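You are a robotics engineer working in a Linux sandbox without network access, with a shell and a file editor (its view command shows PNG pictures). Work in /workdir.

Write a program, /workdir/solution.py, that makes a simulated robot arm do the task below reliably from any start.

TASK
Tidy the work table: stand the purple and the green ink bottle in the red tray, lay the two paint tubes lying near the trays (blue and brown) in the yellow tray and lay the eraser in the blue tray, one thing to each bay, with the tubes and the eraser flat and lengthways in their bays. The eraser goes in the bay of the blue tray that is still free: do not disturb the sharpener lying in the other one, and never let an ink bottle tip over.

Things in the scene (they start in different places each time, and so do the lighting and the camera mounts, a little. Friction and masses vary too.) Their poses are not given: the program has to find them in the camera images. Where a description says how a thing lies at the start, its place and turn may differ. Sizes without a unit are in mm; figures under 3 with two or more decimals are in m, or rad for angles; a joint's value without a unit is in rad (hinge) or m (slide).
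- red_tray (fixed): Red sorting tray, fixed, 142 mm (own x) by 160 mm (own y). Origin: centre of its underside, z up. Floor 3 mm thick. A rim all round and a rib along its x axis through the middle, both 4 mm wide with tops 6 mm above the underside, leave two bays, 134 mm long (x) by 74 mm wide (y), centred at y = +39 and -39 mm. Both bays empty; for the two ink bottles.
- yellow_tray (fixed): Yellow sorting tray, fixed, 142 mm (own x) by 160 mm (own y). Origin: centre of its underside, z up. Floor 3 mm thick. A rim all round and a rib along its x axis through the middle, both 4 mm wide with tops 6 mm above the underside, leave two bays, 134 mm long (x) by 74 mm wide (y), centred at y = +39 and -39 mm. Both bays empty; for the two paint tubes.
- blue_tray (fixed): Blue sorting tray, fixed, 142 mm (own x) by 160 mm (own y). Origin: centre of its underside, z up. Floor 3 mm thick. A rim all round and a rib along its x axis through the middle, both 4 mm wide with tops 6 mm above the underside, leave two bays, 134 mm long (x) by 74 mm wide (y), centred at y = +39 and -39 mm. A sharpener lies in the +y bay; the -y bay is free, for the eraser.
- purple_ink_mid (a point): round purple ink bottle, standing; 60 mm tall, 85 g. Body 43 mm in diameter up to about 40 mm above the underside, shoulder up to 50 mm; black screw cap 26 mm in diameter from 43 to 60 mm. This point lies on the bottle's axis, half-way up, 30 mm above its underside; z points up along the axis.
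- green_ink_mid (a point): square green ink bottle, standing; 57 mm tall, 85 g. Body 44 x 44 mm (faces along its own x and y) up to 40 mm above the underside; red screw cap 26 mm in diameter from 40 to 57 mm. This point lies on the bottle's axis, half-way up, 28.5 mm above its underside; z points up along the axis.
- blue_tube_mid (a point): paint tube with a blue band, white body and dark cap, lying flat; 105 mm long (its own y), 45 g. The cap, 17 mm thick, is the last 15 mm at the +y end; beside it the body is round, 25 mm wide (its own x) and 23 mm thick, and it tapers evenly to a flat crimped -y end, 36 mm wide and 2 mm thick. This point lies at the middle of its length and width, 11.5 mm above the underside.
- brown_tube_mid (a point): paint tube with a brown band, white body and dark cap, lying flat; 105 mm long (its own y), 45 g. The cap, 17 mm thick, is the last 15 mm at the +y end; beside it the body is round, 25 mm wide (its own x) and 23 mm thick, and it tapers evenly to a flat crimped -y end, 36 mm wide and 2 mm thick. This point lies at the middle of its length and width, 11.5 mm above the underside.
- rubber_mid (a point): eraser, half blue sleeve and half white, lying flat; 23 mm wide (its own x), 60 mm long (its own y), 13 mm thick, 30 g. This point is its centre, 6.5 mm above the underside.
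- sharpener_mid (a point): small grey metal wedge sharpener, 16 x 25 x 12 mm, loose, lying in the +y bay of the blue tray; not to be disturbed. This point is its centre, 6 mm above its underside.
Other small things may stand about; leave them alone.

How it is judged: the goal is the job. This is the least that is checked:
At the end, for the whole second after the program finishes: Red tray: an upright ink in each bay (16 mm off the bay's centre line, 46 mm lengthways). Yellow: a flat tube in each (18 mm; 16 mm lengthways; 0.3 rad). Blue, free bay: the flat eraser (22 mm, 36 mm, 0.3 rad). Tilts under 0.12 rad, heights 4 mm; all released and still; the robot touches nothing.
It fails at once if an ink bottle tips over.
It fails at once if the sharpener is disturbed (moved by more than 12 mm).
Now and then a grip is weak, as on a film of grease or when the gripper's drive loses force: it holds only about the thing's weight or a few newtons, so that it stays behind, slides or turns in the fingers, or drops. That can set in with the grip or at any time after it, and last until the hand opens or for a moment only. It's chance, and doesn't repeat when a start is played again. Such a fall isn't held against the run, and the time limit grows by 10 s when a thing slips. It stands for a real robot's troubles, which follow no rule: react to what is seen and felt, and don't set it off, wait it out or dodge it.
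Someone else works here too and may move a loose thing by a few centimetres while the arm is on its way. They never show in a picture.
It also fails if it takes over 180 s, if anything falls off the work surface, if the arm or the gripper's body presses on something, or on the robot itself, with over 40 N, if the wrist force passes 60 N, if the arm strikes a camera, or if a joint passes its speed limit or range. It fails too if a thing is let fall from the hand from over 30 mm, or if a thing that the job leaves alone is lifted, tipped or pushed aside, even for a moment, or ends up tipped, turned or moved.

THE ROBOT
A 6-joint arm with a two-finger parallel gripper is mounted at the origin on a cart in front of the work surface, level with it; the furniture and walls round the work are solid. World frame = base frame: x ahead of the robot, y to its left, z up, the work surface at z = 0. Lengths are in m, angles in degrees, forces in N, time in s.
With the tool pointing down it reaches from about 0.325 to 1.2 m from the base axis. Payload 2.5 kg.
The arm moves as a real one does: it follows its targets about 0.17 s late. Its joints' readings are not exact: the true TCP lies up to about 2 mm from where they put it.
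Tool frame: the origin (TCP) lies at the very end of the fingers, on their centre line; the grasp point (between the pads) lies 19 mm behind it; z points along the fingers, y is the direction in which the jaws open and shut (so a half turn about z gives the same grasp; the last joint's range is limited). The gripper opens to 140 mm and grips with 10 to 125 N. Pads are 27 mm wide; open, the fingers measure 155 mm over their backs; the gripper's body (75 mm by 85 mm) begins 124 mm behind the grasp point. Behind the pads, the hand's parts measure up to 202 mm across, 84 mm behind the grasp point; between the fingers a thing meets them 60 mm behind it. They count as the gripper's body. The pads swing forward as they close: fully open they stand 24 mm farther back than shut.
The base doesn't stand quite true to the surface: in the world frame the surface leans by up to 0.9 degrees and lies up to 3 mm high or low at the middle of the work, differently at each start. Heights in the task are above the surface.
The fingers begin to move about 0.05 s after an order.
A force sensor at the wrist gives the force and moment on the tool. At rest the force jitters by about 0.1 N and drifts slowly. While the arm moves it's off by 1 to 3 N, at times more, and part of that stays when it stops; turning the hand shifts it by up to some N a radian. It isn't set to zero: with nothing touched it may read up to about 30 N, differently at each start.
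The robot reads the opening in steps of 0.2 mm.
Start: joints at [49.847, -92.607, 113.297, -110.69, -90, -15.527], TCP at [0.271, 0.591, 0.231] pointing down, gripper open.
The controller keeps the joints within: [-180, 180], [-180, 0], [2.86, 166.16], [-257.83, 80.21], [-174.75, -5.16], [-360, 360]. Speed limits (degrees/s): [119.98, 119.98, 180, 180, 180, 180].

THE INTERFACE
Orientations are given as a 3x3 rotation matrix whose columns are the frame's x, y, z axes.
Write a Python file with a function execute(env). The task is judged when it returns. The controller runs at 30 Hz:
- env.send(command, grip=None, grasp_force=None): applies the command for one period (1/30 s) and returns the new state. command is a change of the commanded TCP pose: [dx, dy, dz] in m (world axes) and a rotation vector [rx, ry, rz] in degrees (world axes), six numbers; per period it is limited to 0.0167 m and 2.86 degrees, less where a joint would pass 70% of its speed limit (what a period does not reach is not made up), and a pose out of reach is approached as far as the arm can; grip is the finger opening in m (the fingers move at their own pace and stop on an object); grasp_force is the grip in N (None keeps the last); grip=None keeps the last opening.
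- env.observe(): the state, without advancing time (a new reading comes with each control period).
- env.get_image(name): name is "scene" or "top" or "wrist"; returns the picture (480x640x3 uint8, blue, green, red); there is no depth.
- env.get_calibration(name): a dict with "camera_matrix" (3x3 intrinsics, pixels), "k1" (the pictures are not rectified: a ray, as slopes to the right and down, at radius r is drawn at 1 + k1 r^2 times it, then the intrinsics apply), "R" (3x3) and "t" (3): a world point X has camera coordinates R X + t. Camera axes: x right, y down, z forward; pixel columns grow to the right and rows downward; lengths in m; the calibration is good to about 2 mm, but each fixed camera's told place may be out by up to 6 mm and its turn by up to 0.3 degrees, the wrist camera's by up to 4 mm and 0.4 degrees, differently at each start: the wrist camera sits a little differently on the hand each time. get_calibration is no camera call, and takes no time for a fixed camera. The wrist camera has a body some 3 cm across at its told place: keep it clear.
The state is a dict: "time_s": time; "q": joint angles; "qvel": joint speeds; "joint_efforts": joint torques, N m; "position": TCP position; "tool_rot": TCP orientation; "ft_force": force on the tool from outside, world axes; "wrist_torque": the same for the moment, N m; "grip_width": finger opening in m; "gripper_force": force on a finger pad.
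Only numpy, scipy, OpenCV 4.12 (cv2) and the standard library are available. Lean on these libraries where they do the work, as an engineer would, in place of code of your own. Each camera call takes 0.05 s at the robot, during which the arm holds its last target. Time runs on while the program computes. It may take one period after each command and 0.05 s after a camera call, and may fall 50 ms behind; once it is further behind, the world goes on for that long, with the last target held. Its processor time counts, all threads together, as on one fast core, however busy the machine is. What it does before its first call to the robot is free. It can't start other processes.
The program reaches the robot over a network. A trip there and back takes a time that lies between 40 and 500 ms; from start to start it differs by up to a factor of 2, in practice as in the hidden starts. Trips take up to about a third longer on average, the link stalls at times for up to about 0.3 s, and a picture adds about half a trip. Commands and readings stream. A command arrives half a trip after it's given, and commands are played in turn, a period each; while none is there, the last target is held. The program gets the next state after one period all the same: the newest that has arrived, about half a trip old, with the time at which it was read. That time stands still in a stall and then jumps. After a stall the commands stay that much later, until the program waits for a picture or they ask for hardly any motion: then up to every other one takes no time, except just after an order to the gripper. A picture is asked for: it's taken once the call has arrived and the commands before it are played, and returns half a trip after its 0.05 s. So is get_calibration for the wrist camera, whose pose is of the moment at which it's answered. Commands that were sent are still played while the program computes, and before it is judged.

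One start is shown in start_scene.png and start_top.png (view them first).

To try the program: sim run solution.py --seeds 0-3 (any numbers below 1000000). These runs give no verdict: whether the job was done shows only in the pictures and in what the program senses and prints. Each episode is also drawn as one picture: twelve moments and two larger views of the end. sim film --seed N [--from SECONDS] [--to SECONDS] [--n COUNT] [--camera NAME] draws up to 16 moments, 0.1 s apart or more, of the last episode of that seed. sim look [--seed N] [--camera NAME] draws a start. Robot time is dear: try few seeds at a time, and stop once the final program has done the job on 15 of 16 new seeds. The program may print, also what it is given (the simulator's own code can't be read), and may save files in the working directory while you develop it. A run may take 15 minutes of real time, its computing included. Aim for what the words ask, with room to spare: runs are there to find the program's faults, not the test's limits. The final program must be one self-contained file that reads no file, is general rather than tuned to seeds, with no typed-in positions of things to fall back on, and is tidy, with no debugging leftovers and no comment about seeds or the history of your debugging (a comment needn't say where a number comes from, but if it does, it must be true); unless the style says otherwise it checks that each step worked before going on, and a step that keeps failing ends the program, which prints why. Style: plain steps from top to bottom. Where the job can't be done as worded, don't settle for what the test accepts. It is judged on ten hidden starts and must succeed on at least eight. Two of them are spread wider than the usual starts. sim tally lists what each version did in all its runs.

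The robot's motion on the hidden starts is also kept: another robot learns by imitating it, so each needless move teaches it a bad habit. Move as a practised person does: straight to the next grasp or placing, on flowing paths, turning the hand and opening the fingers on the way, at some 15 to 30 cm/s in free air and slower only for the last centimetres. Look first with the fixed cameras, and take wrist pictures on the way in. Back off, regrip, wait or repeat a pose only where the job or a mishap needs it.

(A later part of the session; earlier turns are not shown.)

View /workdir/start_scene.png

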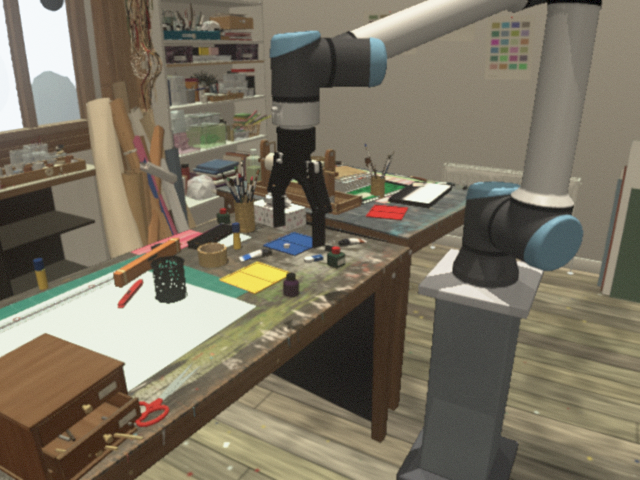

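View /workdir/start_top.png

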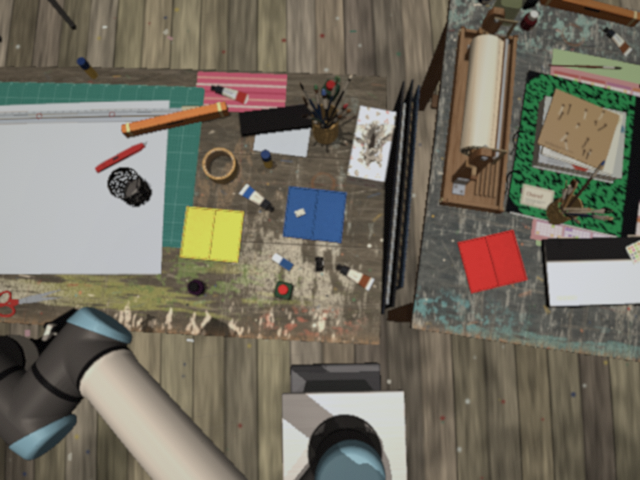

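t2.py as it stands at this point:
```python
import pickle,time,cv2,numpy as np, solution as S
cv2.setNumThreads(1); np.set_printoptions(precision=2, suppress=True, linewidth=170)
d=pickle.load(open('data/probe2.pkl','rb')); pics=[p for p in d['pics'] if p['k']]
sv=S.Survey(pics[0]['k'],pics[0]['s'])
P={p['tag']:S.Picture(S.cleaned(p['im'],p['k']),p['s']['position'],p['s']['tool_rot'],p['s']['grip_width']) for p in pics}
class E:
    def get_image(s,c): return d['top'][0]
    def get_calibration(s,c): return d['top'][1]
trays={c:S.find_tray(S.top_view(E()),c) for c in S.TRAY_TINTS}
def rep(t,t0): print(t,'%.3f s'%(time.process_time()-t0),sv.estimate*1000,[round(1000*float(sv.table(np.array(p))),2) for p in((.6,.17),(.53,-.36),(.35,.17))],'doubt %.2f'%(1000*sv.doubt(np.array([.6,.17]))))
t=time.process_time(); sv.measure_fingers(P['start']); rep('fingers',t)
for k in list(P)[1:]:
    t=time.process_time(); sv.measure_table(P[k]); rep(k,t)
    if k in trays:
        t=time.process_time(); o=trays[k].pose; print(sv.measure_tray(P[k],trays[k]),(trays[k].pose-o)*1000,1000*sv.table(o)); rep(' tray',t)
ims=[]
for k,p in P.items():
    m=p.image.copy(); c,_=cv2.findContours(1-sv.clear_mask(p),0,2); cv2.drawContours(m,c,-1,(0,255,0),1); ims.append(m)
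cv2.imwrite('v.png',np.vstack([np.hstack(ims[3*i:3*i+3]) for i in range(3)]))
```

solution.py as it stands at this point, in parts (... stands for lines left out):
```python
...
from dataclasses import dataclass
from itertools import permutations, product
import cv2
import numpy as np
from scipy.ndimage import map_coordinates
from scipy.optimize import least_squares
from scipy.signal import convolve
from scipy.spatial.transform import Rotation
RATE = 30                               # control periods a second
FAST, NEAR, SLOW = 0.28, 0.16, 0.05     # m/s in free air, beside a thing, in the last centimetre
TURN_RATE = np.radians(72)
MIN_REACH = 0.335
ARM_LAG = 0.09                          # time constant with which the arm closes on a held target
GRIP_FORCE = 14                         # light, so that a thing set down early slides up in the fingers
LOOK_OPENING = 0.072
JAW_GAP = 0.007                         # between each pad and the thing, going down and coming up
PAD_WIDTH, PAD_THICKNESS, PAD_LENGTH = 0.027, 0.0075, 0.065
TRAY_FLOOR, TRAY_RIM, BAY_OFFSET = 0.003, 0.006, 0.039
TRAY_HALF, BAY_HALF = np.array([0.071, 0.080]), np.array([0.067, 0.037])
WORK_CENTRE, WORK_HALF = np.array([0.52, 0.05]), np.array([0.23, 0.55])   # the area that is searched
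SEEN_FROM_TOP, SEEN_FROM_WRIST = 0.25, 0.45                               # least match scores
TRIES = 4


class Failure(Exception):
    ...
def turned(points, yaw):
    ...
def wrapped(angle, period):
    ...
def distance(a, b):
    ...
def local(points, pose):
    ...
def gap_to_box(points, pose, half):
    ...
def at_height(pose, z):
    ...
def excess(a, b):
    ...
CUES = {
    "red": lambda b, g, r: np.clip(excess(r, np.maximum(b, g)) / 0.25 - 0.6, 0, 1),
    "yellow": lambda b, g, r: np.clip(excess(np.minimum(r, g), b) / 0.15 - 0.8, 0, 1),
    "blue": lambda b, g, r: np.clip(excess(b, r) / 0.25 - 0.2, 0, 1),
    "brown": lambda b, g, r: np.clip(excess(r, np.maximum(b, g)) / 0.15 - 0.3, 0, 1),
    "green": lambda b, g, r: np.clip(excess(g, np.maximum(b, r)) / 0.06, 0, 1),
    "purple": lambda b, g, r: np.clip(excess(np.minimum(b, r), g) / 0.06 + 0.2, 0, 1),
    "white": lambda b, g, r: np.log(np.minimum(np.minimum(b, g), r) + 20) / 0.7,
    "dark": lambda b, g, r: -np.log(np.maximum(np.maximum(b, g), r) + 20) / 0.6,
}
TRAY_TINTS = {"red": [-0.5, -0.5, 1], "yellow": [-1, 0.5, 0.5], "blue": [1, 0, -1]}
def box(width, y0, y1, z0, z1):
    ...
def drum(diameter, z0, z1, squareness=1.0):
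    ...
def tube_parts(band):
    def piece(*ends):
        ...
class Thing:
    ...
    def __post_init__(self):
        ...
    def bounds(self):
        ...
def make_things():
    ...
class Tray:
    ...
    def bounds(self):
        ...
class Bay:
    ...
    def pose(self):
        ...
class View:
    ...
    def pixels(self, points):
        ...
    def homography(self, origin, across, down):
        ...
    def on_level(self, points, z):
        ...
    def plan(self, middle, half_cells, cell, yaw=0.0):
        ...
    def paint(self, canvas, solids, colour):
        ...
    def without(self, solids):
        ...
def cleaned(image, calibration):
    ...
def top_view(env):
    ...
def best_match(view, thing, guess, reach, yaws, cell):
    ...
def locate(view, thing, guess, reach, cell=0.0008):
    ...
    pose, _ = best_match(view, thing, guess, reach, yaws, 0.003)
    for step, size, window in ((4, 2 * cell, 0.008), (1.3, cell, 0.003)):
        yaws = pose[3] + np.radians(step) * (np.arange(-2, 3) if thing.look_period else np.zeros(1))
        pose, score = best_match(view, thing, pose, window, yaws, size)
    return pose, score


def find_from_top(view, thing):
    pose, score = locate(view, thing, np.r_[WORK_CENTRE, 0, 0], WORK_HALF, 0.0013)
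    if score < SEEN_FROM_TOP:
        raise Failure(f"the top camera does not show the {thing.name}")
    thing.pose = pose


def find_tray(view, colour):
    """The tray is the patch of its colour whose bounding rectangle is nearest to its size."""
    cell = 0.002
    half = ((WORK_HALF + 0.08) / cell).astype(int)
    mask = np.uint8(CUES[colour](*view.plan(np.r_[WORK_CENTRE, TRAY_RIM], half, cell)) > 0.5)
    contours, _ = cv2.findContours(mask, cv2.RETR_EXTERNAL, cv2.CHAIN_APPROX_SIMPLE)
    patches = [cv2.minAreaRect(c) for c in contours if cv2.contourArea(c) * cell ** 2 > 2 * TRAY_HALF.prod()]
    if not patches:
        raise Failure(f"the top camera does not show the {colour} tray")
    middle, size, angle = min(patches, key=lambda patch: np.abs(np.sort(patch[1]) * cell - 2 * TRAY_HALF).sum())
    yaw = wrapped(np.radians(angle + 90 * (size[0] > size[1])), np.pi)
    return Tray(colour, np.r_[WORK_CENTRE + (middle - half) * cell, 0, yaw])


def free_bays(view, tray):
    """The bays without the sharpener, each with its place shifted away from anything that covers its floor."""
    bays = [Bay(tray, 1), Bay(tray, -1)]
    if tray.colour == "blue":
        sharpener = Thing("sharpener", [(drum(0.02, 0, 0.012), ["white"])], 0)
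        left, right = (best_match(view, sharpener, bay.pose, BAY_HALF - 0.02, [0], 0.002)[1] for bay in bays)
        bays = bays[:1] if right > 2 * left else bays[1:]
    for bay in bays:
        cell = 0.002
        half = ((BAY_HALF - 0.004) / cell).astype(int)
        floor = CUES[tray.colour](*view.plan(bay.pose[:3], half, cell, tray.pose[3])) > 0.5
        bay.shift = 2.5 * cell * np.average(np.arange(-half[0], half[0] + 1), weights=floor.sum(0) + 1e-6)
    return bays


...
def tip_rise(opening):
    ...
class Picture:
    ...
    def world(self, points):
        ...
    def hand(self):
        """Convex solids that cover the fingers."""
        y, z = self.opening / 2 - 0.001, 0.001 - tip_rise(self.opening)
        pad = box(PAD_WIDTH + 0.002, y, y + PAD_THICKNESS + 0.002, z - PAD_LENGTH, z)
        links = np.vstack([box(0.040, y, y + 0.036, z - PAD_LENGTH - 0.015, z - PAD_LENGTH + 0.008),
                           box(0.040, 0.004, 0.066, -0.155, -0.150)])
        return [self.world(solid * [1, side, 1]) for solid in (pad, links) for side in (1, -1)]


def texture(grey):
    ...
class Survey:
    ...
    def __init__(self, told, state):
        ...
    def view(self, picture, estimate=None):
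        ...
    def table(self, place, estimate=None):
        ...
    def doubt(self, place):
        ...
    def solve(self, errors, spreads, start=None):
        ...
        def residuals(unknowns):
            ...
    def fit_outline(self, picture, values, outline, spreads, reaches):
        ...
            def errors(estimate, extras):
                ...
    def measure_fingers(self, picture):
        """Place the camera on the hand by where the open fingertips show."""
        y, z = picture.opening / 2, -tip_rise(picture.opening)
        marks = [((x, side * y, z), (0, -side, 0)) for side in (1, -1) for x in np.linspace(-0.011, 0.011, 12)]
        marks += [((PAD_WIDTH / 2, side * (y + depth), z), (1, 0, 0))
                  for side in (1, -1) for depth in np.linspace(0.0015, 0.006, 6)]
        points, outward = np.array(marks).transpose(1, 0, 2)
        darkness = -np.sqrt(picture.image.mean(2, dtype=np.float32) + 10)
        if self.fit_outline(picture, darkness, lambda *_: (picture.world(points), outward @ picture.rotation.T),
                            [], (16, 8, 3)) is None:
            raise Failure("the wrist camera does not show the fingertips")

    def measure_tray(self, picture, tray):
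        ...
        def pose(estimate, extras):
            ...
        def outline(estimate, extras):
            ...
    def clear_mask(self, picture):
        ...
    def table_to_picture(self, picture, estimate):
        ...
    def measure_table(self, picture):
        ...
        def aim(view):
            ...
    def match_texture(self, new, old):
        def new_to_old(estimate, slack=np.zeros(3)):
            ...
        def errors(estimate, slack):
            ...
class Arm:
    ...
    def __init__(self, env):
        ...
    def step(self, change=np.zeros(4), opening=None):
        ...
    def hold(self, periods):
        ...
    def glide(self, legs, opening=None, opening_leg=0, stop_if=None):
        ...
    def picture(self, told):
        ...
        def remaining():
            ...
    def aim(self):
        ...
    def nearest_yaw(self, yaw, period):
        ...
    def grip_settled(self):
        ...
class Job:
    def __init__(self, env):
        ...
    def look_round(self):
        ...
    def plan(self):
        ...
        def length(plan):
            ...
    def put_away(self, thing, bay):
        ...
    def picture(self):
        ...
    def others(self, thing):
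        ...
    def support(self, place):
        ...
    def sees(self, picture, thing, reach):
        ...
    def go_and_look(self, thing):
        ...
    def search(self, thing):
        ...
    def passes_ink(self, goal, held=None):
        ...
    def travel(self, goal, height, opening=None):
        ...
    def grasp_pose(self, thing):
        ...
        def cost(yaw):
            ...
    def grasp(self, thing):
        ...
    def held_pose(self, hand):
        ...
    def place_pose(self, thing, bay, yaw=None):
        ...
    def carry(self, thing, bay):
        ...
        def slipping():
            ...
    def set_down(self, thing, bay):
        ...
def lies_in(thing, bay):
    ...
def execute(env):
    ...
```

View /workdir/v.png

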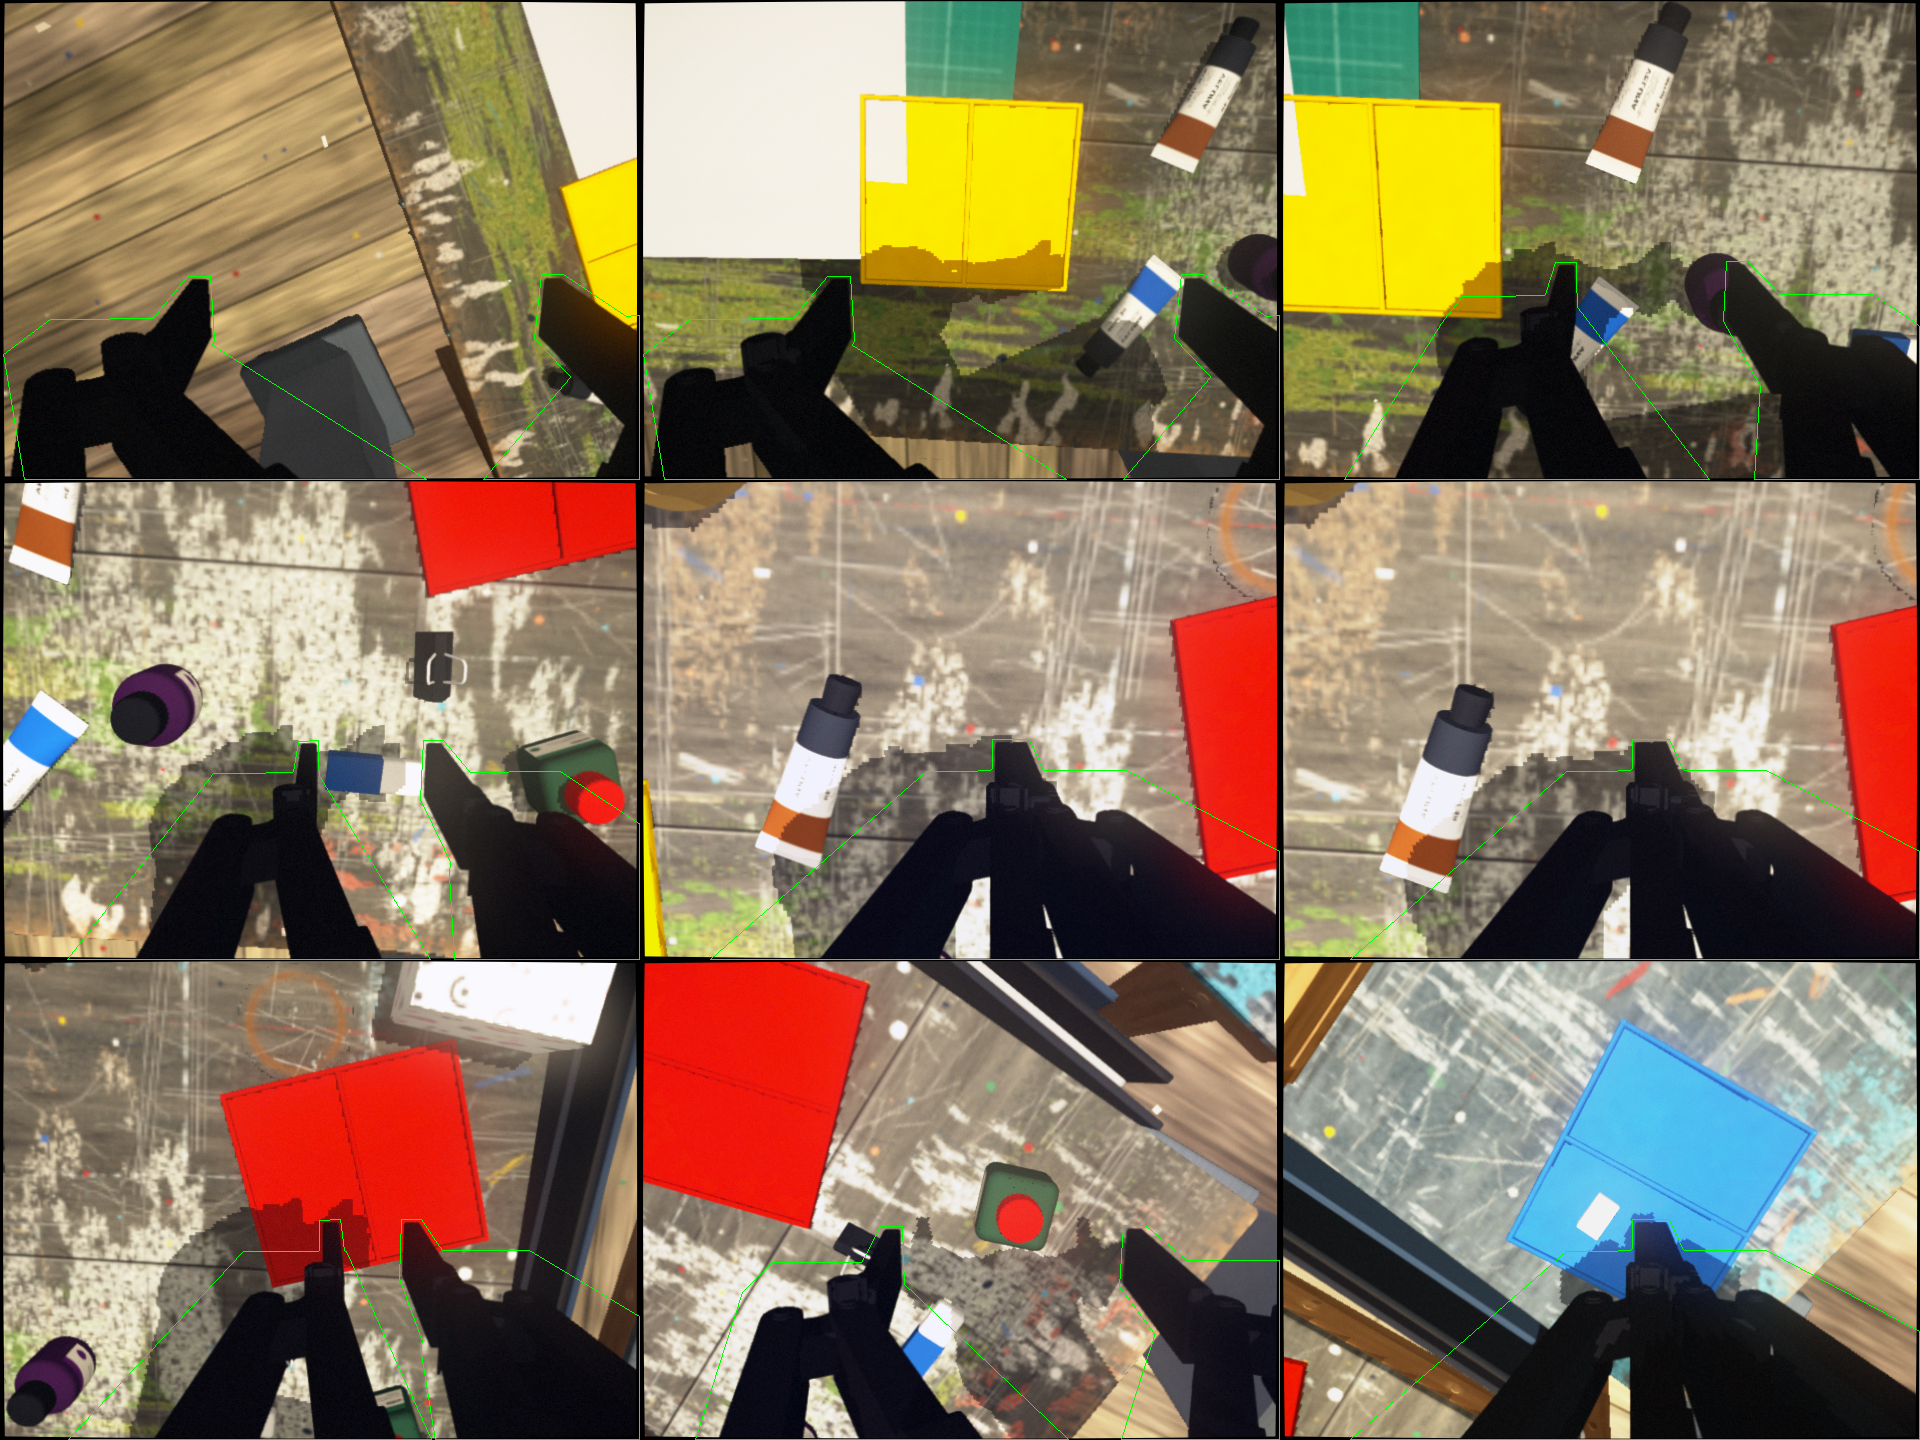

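```bash
cd /workdir; python3 - <<'E'
s=open('solution.py').read()
a=s.index('def find_tray('); b=s.index('def free_bays')
s=s[:a]+'''def find_tray(view, colour):
    """A tray is nearly square; its x axis is the one that points away from the robot."""
    slab = Thing(f"{colour} tray", [(box(2 * TRAY_HALF[0], -TRAY_HALF[1], TRAY_HALF[1], 0, TRAY_RIM), [colour])],
                 np.pi / 2)
    find_from_top(view, slab, 0.002)
    return Tray(colour, slab.pose)


'''+s[b:]
s=s.replace('''def find_from_top(view, thing):
    pose, score = locate(view, thing, np.r_[WORK_CENTRE, 0, 0], WORK_HALF, 0.0013)''','''def find_from_top(view, thing, cell=0.0013):
    pose, score = locate(view, thing, np.r_[WORK_CENTRE, 0, -thing.look_period / 2], WORK_HALF, cell)''')
s=s.replace("darkness = -np.sqrt(picture.image.mean(2, dtype=np.float32) + 10)","darkness = -picture.image.mean(2, dtype=np.float32)")
s=s.replace("y, z = picture.opening / 2, -tip_rise(picture.opening)","y, z = picture.opening / 2, -tip_rise(picture.opening) - TIP_INSET")
s=s.replace("TRAY_FLOOR, TRAY_RIM, BAY","TIP_INSET = 0.0015                      # the fingertips' visible edges lie this far short of where they touch\nTRAY_FLOOR, TRAY_RIM, BAY",1)
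s=s.replace("""box(0.040, y, y + 0.036, z - PAD_LENGTH - 0.015, z - PAD_LENGTH + 0.008),
                           box(0.040, 0.004, 0.066, -0.155, -0.150)""","""box(0.036, y + 0.002, y + 0.032, z - PAD_LENGTH - 0.015, z - PAD_LENGTH - 0.002),
                           box(0.038, 0.008, 0.060, -0.155, -0.150)""")
open('solution.py','w').write(s)
E
python3 testtop.py | grep -v shift; python3 t2.py
cat > devtail.py <<'E'


# ---- development harness
import pickle, time, os
np.set_printoptions(precision=1, suppress=True, linewidth=170)
class Spy:
    def __init__(s, env): s.env=env; s.log=[]; s.calls=[]
    def send(s,c,**k):
        st=s.env.send(c,**k); s.log.append((np.array(c),k,st)); return st
    def observe(s): return s.env.observe()
    def get_image(s,n):
        a=s.env.observe(); im=s.env.get_image(n); s.calls.append((n,im,a,s.env.observe())); return im
    def get_calibration(s,n):
        k=s.env.get_calibration(n); s.calls.append(('cal'+n,k)); return k
REC=[]
def now(): return '%5.1f'%SPY.observe()['time_s']
def deg(p): return np.r_[p[:3]*1000,np.degrees(p[3])]
_loc=locate
def locate(view,thing,guess,reach,cell=0.0008):
    p,s=_loc(view,thing,guess,reach,cell); REC.append((view,thing.name,np.array(guess),p,s,float(np.max(reach))))
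    if np.max(reach)<.2: d=p-guess; d[3]=wrapped(d[3],thing.look_period or 1e-9); print(now(),'  see',thing.name,'%.2f'%s,deg(p),'off',deg(d))
    return p,s
_bm=best_match
def best_match(view,thing,guess,reach,yaws,cell):
    p,s=_bm(view,thing,guess,reach,yaws,cell)
    if cell==0.0012: REC.append((view,thing.name,np.array(guess),p,s,-1)); print(now(),'  in hand %.2f'%s,turned((p-guess)[:2],-JOB.arm.target[3])*1000,'width %.1f'%(1000*JOB.held_width))
    return p,s
_mt=Survey.measure_tray
def mt(s,pic,tray):
    o=tray.pose; r=_mt(s,pic,tray); print(now(),'  tray',r,deg(tray.pose-o),'above plane %.1f'%(1000*(tray.pose[2]-s.table(tray.pose))),'est',s.estimate*1000,'doubt %.1f'%(1000*s.doubt(o))); return r
Survey.measure_tray=mt
_init=Job.__init__
def init(s,env):
    global JOB; JOB=s; _init(s,env)
Job.__init__=init
_g=Job.grasp
def g(s,t):
    GR.append((s.grasp_pose(t),s.survey.table(t.pose))); return _g(s,t)
GR=[]; Job.grasp=g
def save():
    pickle.dump(dict(log=SPY.log,calls=SPY.calls,rec=[((v.image,v.matrix,v.axes,v.centre),*r) for v,*r in REC]),open(NAME,'wb'))
def touch(p):
    a=JOB.arm; z=JOB.survey.table(p); JOB.travel(np.r_[p[:3],a.target[3]],.09,0.0); a.glide([(at_height(a.target,z+.012),NEAR),(at_height(a.target,z+.003),.02)]); a.hold(20)
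    f0=a.state['ft_force'][2]
    for i in range(200):
        a.step(np.array([0,0,-.00004,0]))
        if a.state['ft_force'][2]-f0>1.5: break
    r=a.state['position'][2]; a.step(np.array([0,0,.003,0])); return r-z,r
_ex=execute
def execute(env):
    global SPY,NAME
    SPY=Spy(env); k=env.get_calibration('top'); NAME='/workdir/data/r%05d.pkl'%(int(abs(k['t'][0])*1e7)%100000); print(NAME)
    try:
        _ex(SPY); print(now(),'done')
        if TOUCH:
            for p,z in (GR[0],GR[2],GR[-1]):
                e,r=touch(p); print('touch',deg(p),'true - final estimate %.2f'%(1000*e),'true - used %.2f'%(1000*(r-z)))
    finally: save()
E
cat > mk.sh <<'E'
(cat solution.py; echo "TOUCH=${1:-0}"; cat devtail.py; [ -n "$2" ] && cat $2) > dev.py; true
E
sh mk.sh 1; sim run dev.py --seeds 1
```

```text
13 purple ink differs
33 purple ink differs
60 purple ink differs
70 blue [11.42 87.7 ] -5.0
76 purple ink differs
82 purple ink differs
min [0.59 0.62 0.69 0.49 0.54] false max [0.05 0.51 0.48 0.5  0.45] min ratio [10.9   1.46  1.57  1.19  1.42] [60 99 51 15  8] 0.3908477909999988
fingers 0.032 s [ 0.75  2.28 -0.82 -2.25  0.8   2.32  0.    0.    0.  ] [0.0, 0.0, 0.0] doubt 2.82
yellow 0.000 s [ 0.75  2.28 -0.82 -2.25  0.8   2.32  0.    0.    0.  ] [0.0, 0.0, 0.0] doubt 2.82
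True [ 6.18 -5.26 -2.14 -2.45] -2.0318795041108553
 tray 0.037 s [-0.37  2.42 -1.3  -1.69  6.56  2.51 -0.67  0.05 -3.44] [-1.08, 0.74, -1.1] doubt 1.69
a 0.056 s [  0.03   2.    -1.06  -3.69   4.45   2.64  -1.34 -10.37   0.27] [-2.13, -1.55, 0.46] doubt 0.77
b 0.048 s [  0.36   1.8   -0.88  -4.68   2.77   2.83  -0.96 -11.44  -0.16] [-1.89, -1.01, 0.97] doubt 0.52
shut 0.076 s [  0.57   1.82  -0.8   -4.53   1.66   2.72  -1.24 -12.61  -0.3 ] [-2.29, -1.25, 0.86] doubt 0.38
touch 0.076 s [  0.64   1.72  -0.75  -5.11   1.31   3.    -0.99 -12.76  -0.92] [-2.12, -0.74, 1.07] doubt 0.31
red 0.094 s [  0.46   1.98  -0.88  -4.22   2.38   3.72  -1.2  -11.81  -0.2 ] [-2.17, -1.24, 0.79] doubt 0.25
True [ 5.22 -7.92 -3.49 11.01] -2.3219105988918187
 tray 0.032 s [  0.39   2.02  -0.91  -4.05   2.74   3.74  -1.29 -11.44   0.05] [-2.2, -1.43, 0.66] doubt 0.25
green 0.097 s [  0.49   2.16  -0.97  -3.55   2.57   4.32  -1.08 -11.83   0.52] [-1.96, -1.41, 0.99] doubt 0.21
blue 0.000 s [  0.49   2.16  -0.97  -3.55   2.57   4.32  -1.08 -11.83   0.52] [-1.96, -1.41, 0.99] doubt 0.21
True [ 5.53 -8.88  0.17 13.02] -0.025220097876262275
 tray 0.031 s [  0.49   2.21  -0.98  -3.34   2.58   4.35  -1.08 -11.78   0.73] [-1.94, -1.5, 1.01] doubt 0.21
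seed 1: ran (58.01 s, 1.01 s of it while the program computed)
  peaks (forces smoothed over 0.04 s; joint_speed as a share of its limit): {'wrist_N': 30.98, 'joint_speed': 0.54}
  printed:
    /workdir/data/r72287.pkl
      3.6   see purple ink 1.03 [468.1 215.9   0.    0. ] off [  3. -12.   0.   0.]
      9.2   tray True [ 4.9 -8.1 -3.7  0.7] above plane -0.7 est [ 1.   1.8 -0.6 -4.1 -0.5  1.7 -1.9 -8.7  5.2] doubt 0.9
      9.2   in hand 0.68 [ 1.6 -0.6] width 41.4
     10.4   see purple ink 0.79 [624.5 -39.5  -0.3   0. ] off [0.8 1.6 0.  0. ]
    The purple ink is in the red tray.
     12.5   see green ink 0.76 [421.5 -24.5   0.4  16.3] off [ 5.2 -6.8  0.  -5.3]
     15.6   tray True [ 0.   0.4  0.  -0.1] above plane -1.8 est [  0.8   2.6  -0.9  -1.6   0.8   4.3  -0.6 -11.3   2.5] doubt 0.4
     15.6   in hand 0.54 [0. 0.] width 43.5
     16.8   see green ink 0.65 [605.7  34.5   1.4 103.5] off [-0.6 -0.8  0.   0.6]
    The green ink is in the red tray.
     19.0   see brown tube 1.09 [ 592.1  267.3   -1.4 -112. ] off [ 4.4 -6.   0.   1.3]
     22.1   tray True [ 4.9 -5.8 -2.2 -0.2] above plane -1.7 est [  0.7   2.6  -0.9  -2.    1.2   4.8  -1.3 -13.    1.9] doubt 0.3
     22.1   in hand 0.76 [1.2 0. ] width 26.8
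     23.3   see brown tube 0.94 [517.2 399.9   2.4 -92.5] off [0.  0.6 0.  0. ]
    The brown tube is in the yellow tray.
     25.1   see blue tube 0.88 [420.2 316.2   0.5  50.7] off [ 5.2 -6.8  0.   0. ]
     28.0   tray True [ 0.3 -0.2 -0.2  0.1] above plane -1.7 est [  0.5   2.6  -0.9  -2.2   2.1   5.3  -1.6 -11.7   2.4] doubt 0.2
     28.1   in hand 0.83 [0. 0.] width 26.6
     29.2   see blue tube 1.33 [515.6 477.3   2.5  87.6] off [0.8 0.  0.  0. ]
    The blue tube is in the yellow tray.
     31.8   see eraser 0.69 [420.7  91.2  -0.1  -4. ] off [ 4.4 -9.8  0.   2.7]
     35.7   tray True [ 5.3 -8.7 -0.   0.7] above plane 1.1 est [  0.6   2.6  -1.   -2.1   1.9   5.6  -1.4 -11.7   2.4] doubt 0.3
     35.7   in hand 0.53 [-0.  -2.4] width 21.8
     36.9   see eraser 0.54 [ 412.2 -375.7    1.8  -93. ] off [-0.8 -3.   0.  -4. ]
    The eraser is in the blue tray.
     37.8 done
    touch [468.1 215.9  20.   65.4] true - final estimate 0.19 true - used -0.25
    touch [608.8 260.6   2.5 -22. ] true - final estimate -0.13 true - used -0.60
    touch [420.7  91.2   3.8  86. ] true - final estimate 0.69 true - used 0.71
seed 1 drawn, picture: /workdir/pics/film_5_1.png
1 run
```

View /workdir/pics/film_5_1.png

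```bash
cd /workdir; cat > show.py <<'E'
import pickle,sys,cv2,numpy as np, solution as S
th={t.name:t for t in S.make_things()}; rows=[]
for f in sys.argv[1:]:
    d=pickle.load(open(f'data/{f}.pkl','rb')); T=[]
    for v,name,g,p,s,reach in d['rec']:
        if reach>.2: continue
        v=S.View(*v); m=v.image.copy()
        for pts,_ in th[name].parts: cv2.polylines(m,[cv2.convexHull(np.rint(v.pixels(S.turned(pts,p[3])+p[:3])).astype(np.int32))],True,(255,0,255),1)
        m=m[110:430,220:520].copy() if reach<.1 else cv2.resize(m,(300,320)); cv2.putText(m,'%.2f r%.2f'%(s,reach),(3,20),0,.6,(0,255,0),2); T.append(m)
    while len(T)%6: T.append(T[0]*0)
    rows+=[np.hstack(T[i:i+6]) for i in range(0,len(T),6)]
cv2.imwrite('v.png',np.vstack(rows))
E
python3 show.py r72287
```

View /workdir/v.png

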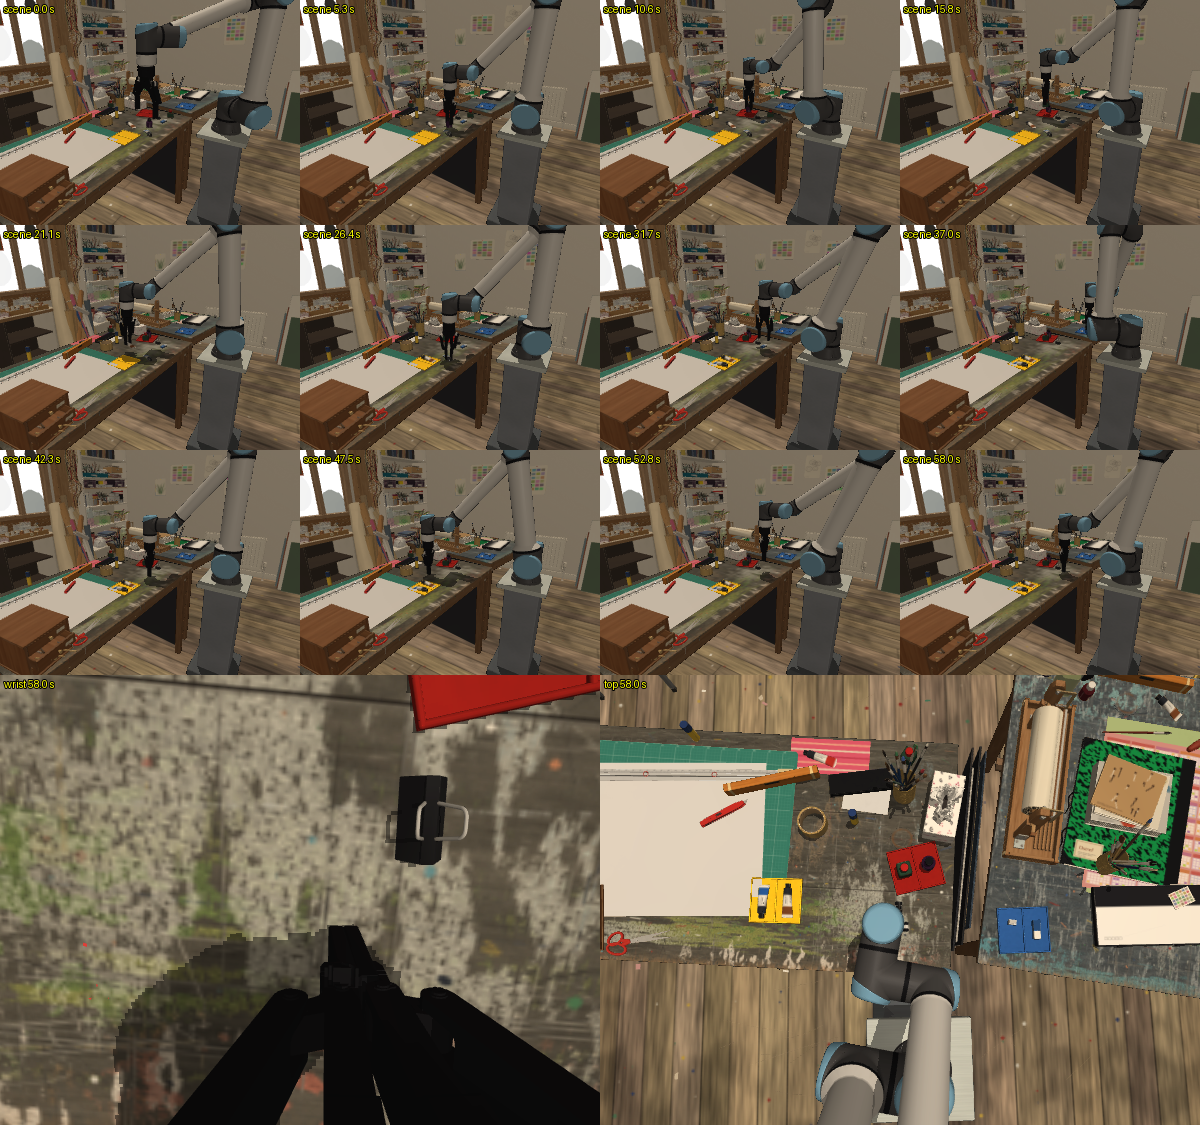

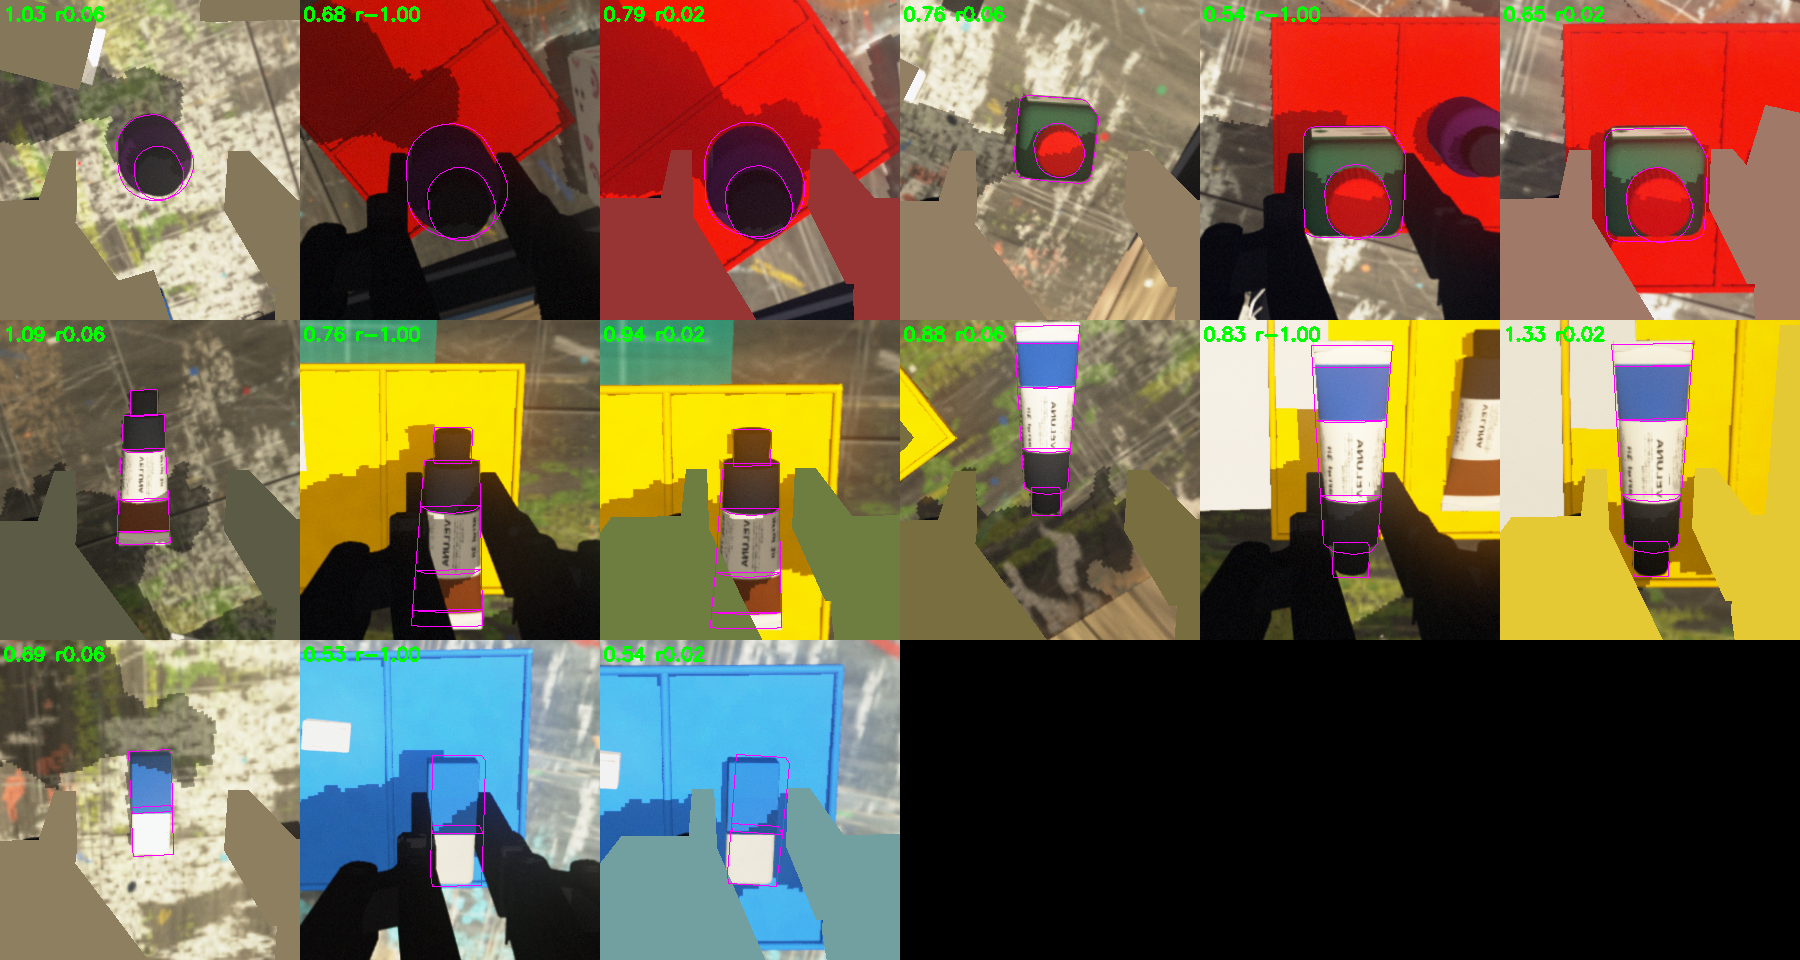

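```bash
cd /workdir; cat > plot.py <<'E'
import pickle,sys,cv2,numpy as np
rows=[]
for f in sys.argv[1:]:
    d=pickle.load(open(f'data/{f}.pkl','rb')); L=[l[2] for l in d['log']]
    t=np.array([s['time_s'] for s in L]); P=np.array([s['position'] for s in L]); F=np.array([s['ft_force'] for s in L]); F-=F[0]
    _,i=np.unique(t,return_index=True); v=np.linalg.norm(np.gradient(P[i],t[i],axis=0),axis=1)
    m=np.full((480,1900,3),255,np.uint8); k=1900/max(t[-1],40)
    for s in range(int(1900/k)): cv2.line(m,(int(s*k),0),(int(s*k),480),(225,225,225)); cv2.putText(m,str(s),(int(s*k),475),0,.35,(0,0,0))
    for y in (160,300,440): cv2.line(m,(0,y),(1900,y),(150,150,150))
    def pl(t,y,y0,sc,c): cv2.polylines(m,[np.c_[t*k,y0-y*sc].astype(np.int32)],False,c,1,cv2.LINE_AA)
    pl(t[i],v,160,400,(200,0,0)); pl(t,P[:,2],300,1000,(0,140,0)); pl(t,np.array([s['grip_width'] for s in L]),300,1000,(0,140,255)); pl(t,F[:,2],440,4,(0,0,255)); pl(t,np.array([s['gripper_force'] for s in L]),440,4,(140,140,0))
    cv2.putText(m,f+' speed / z, opening / Fz, grip force (4 px per N)',(5,15),0,.5,(0,0,0)); rows.append(m)
cv2.imwrite('v.png',np.vstack(rows))
E
python3 plot.py r72287
```

View /workdir/v.png

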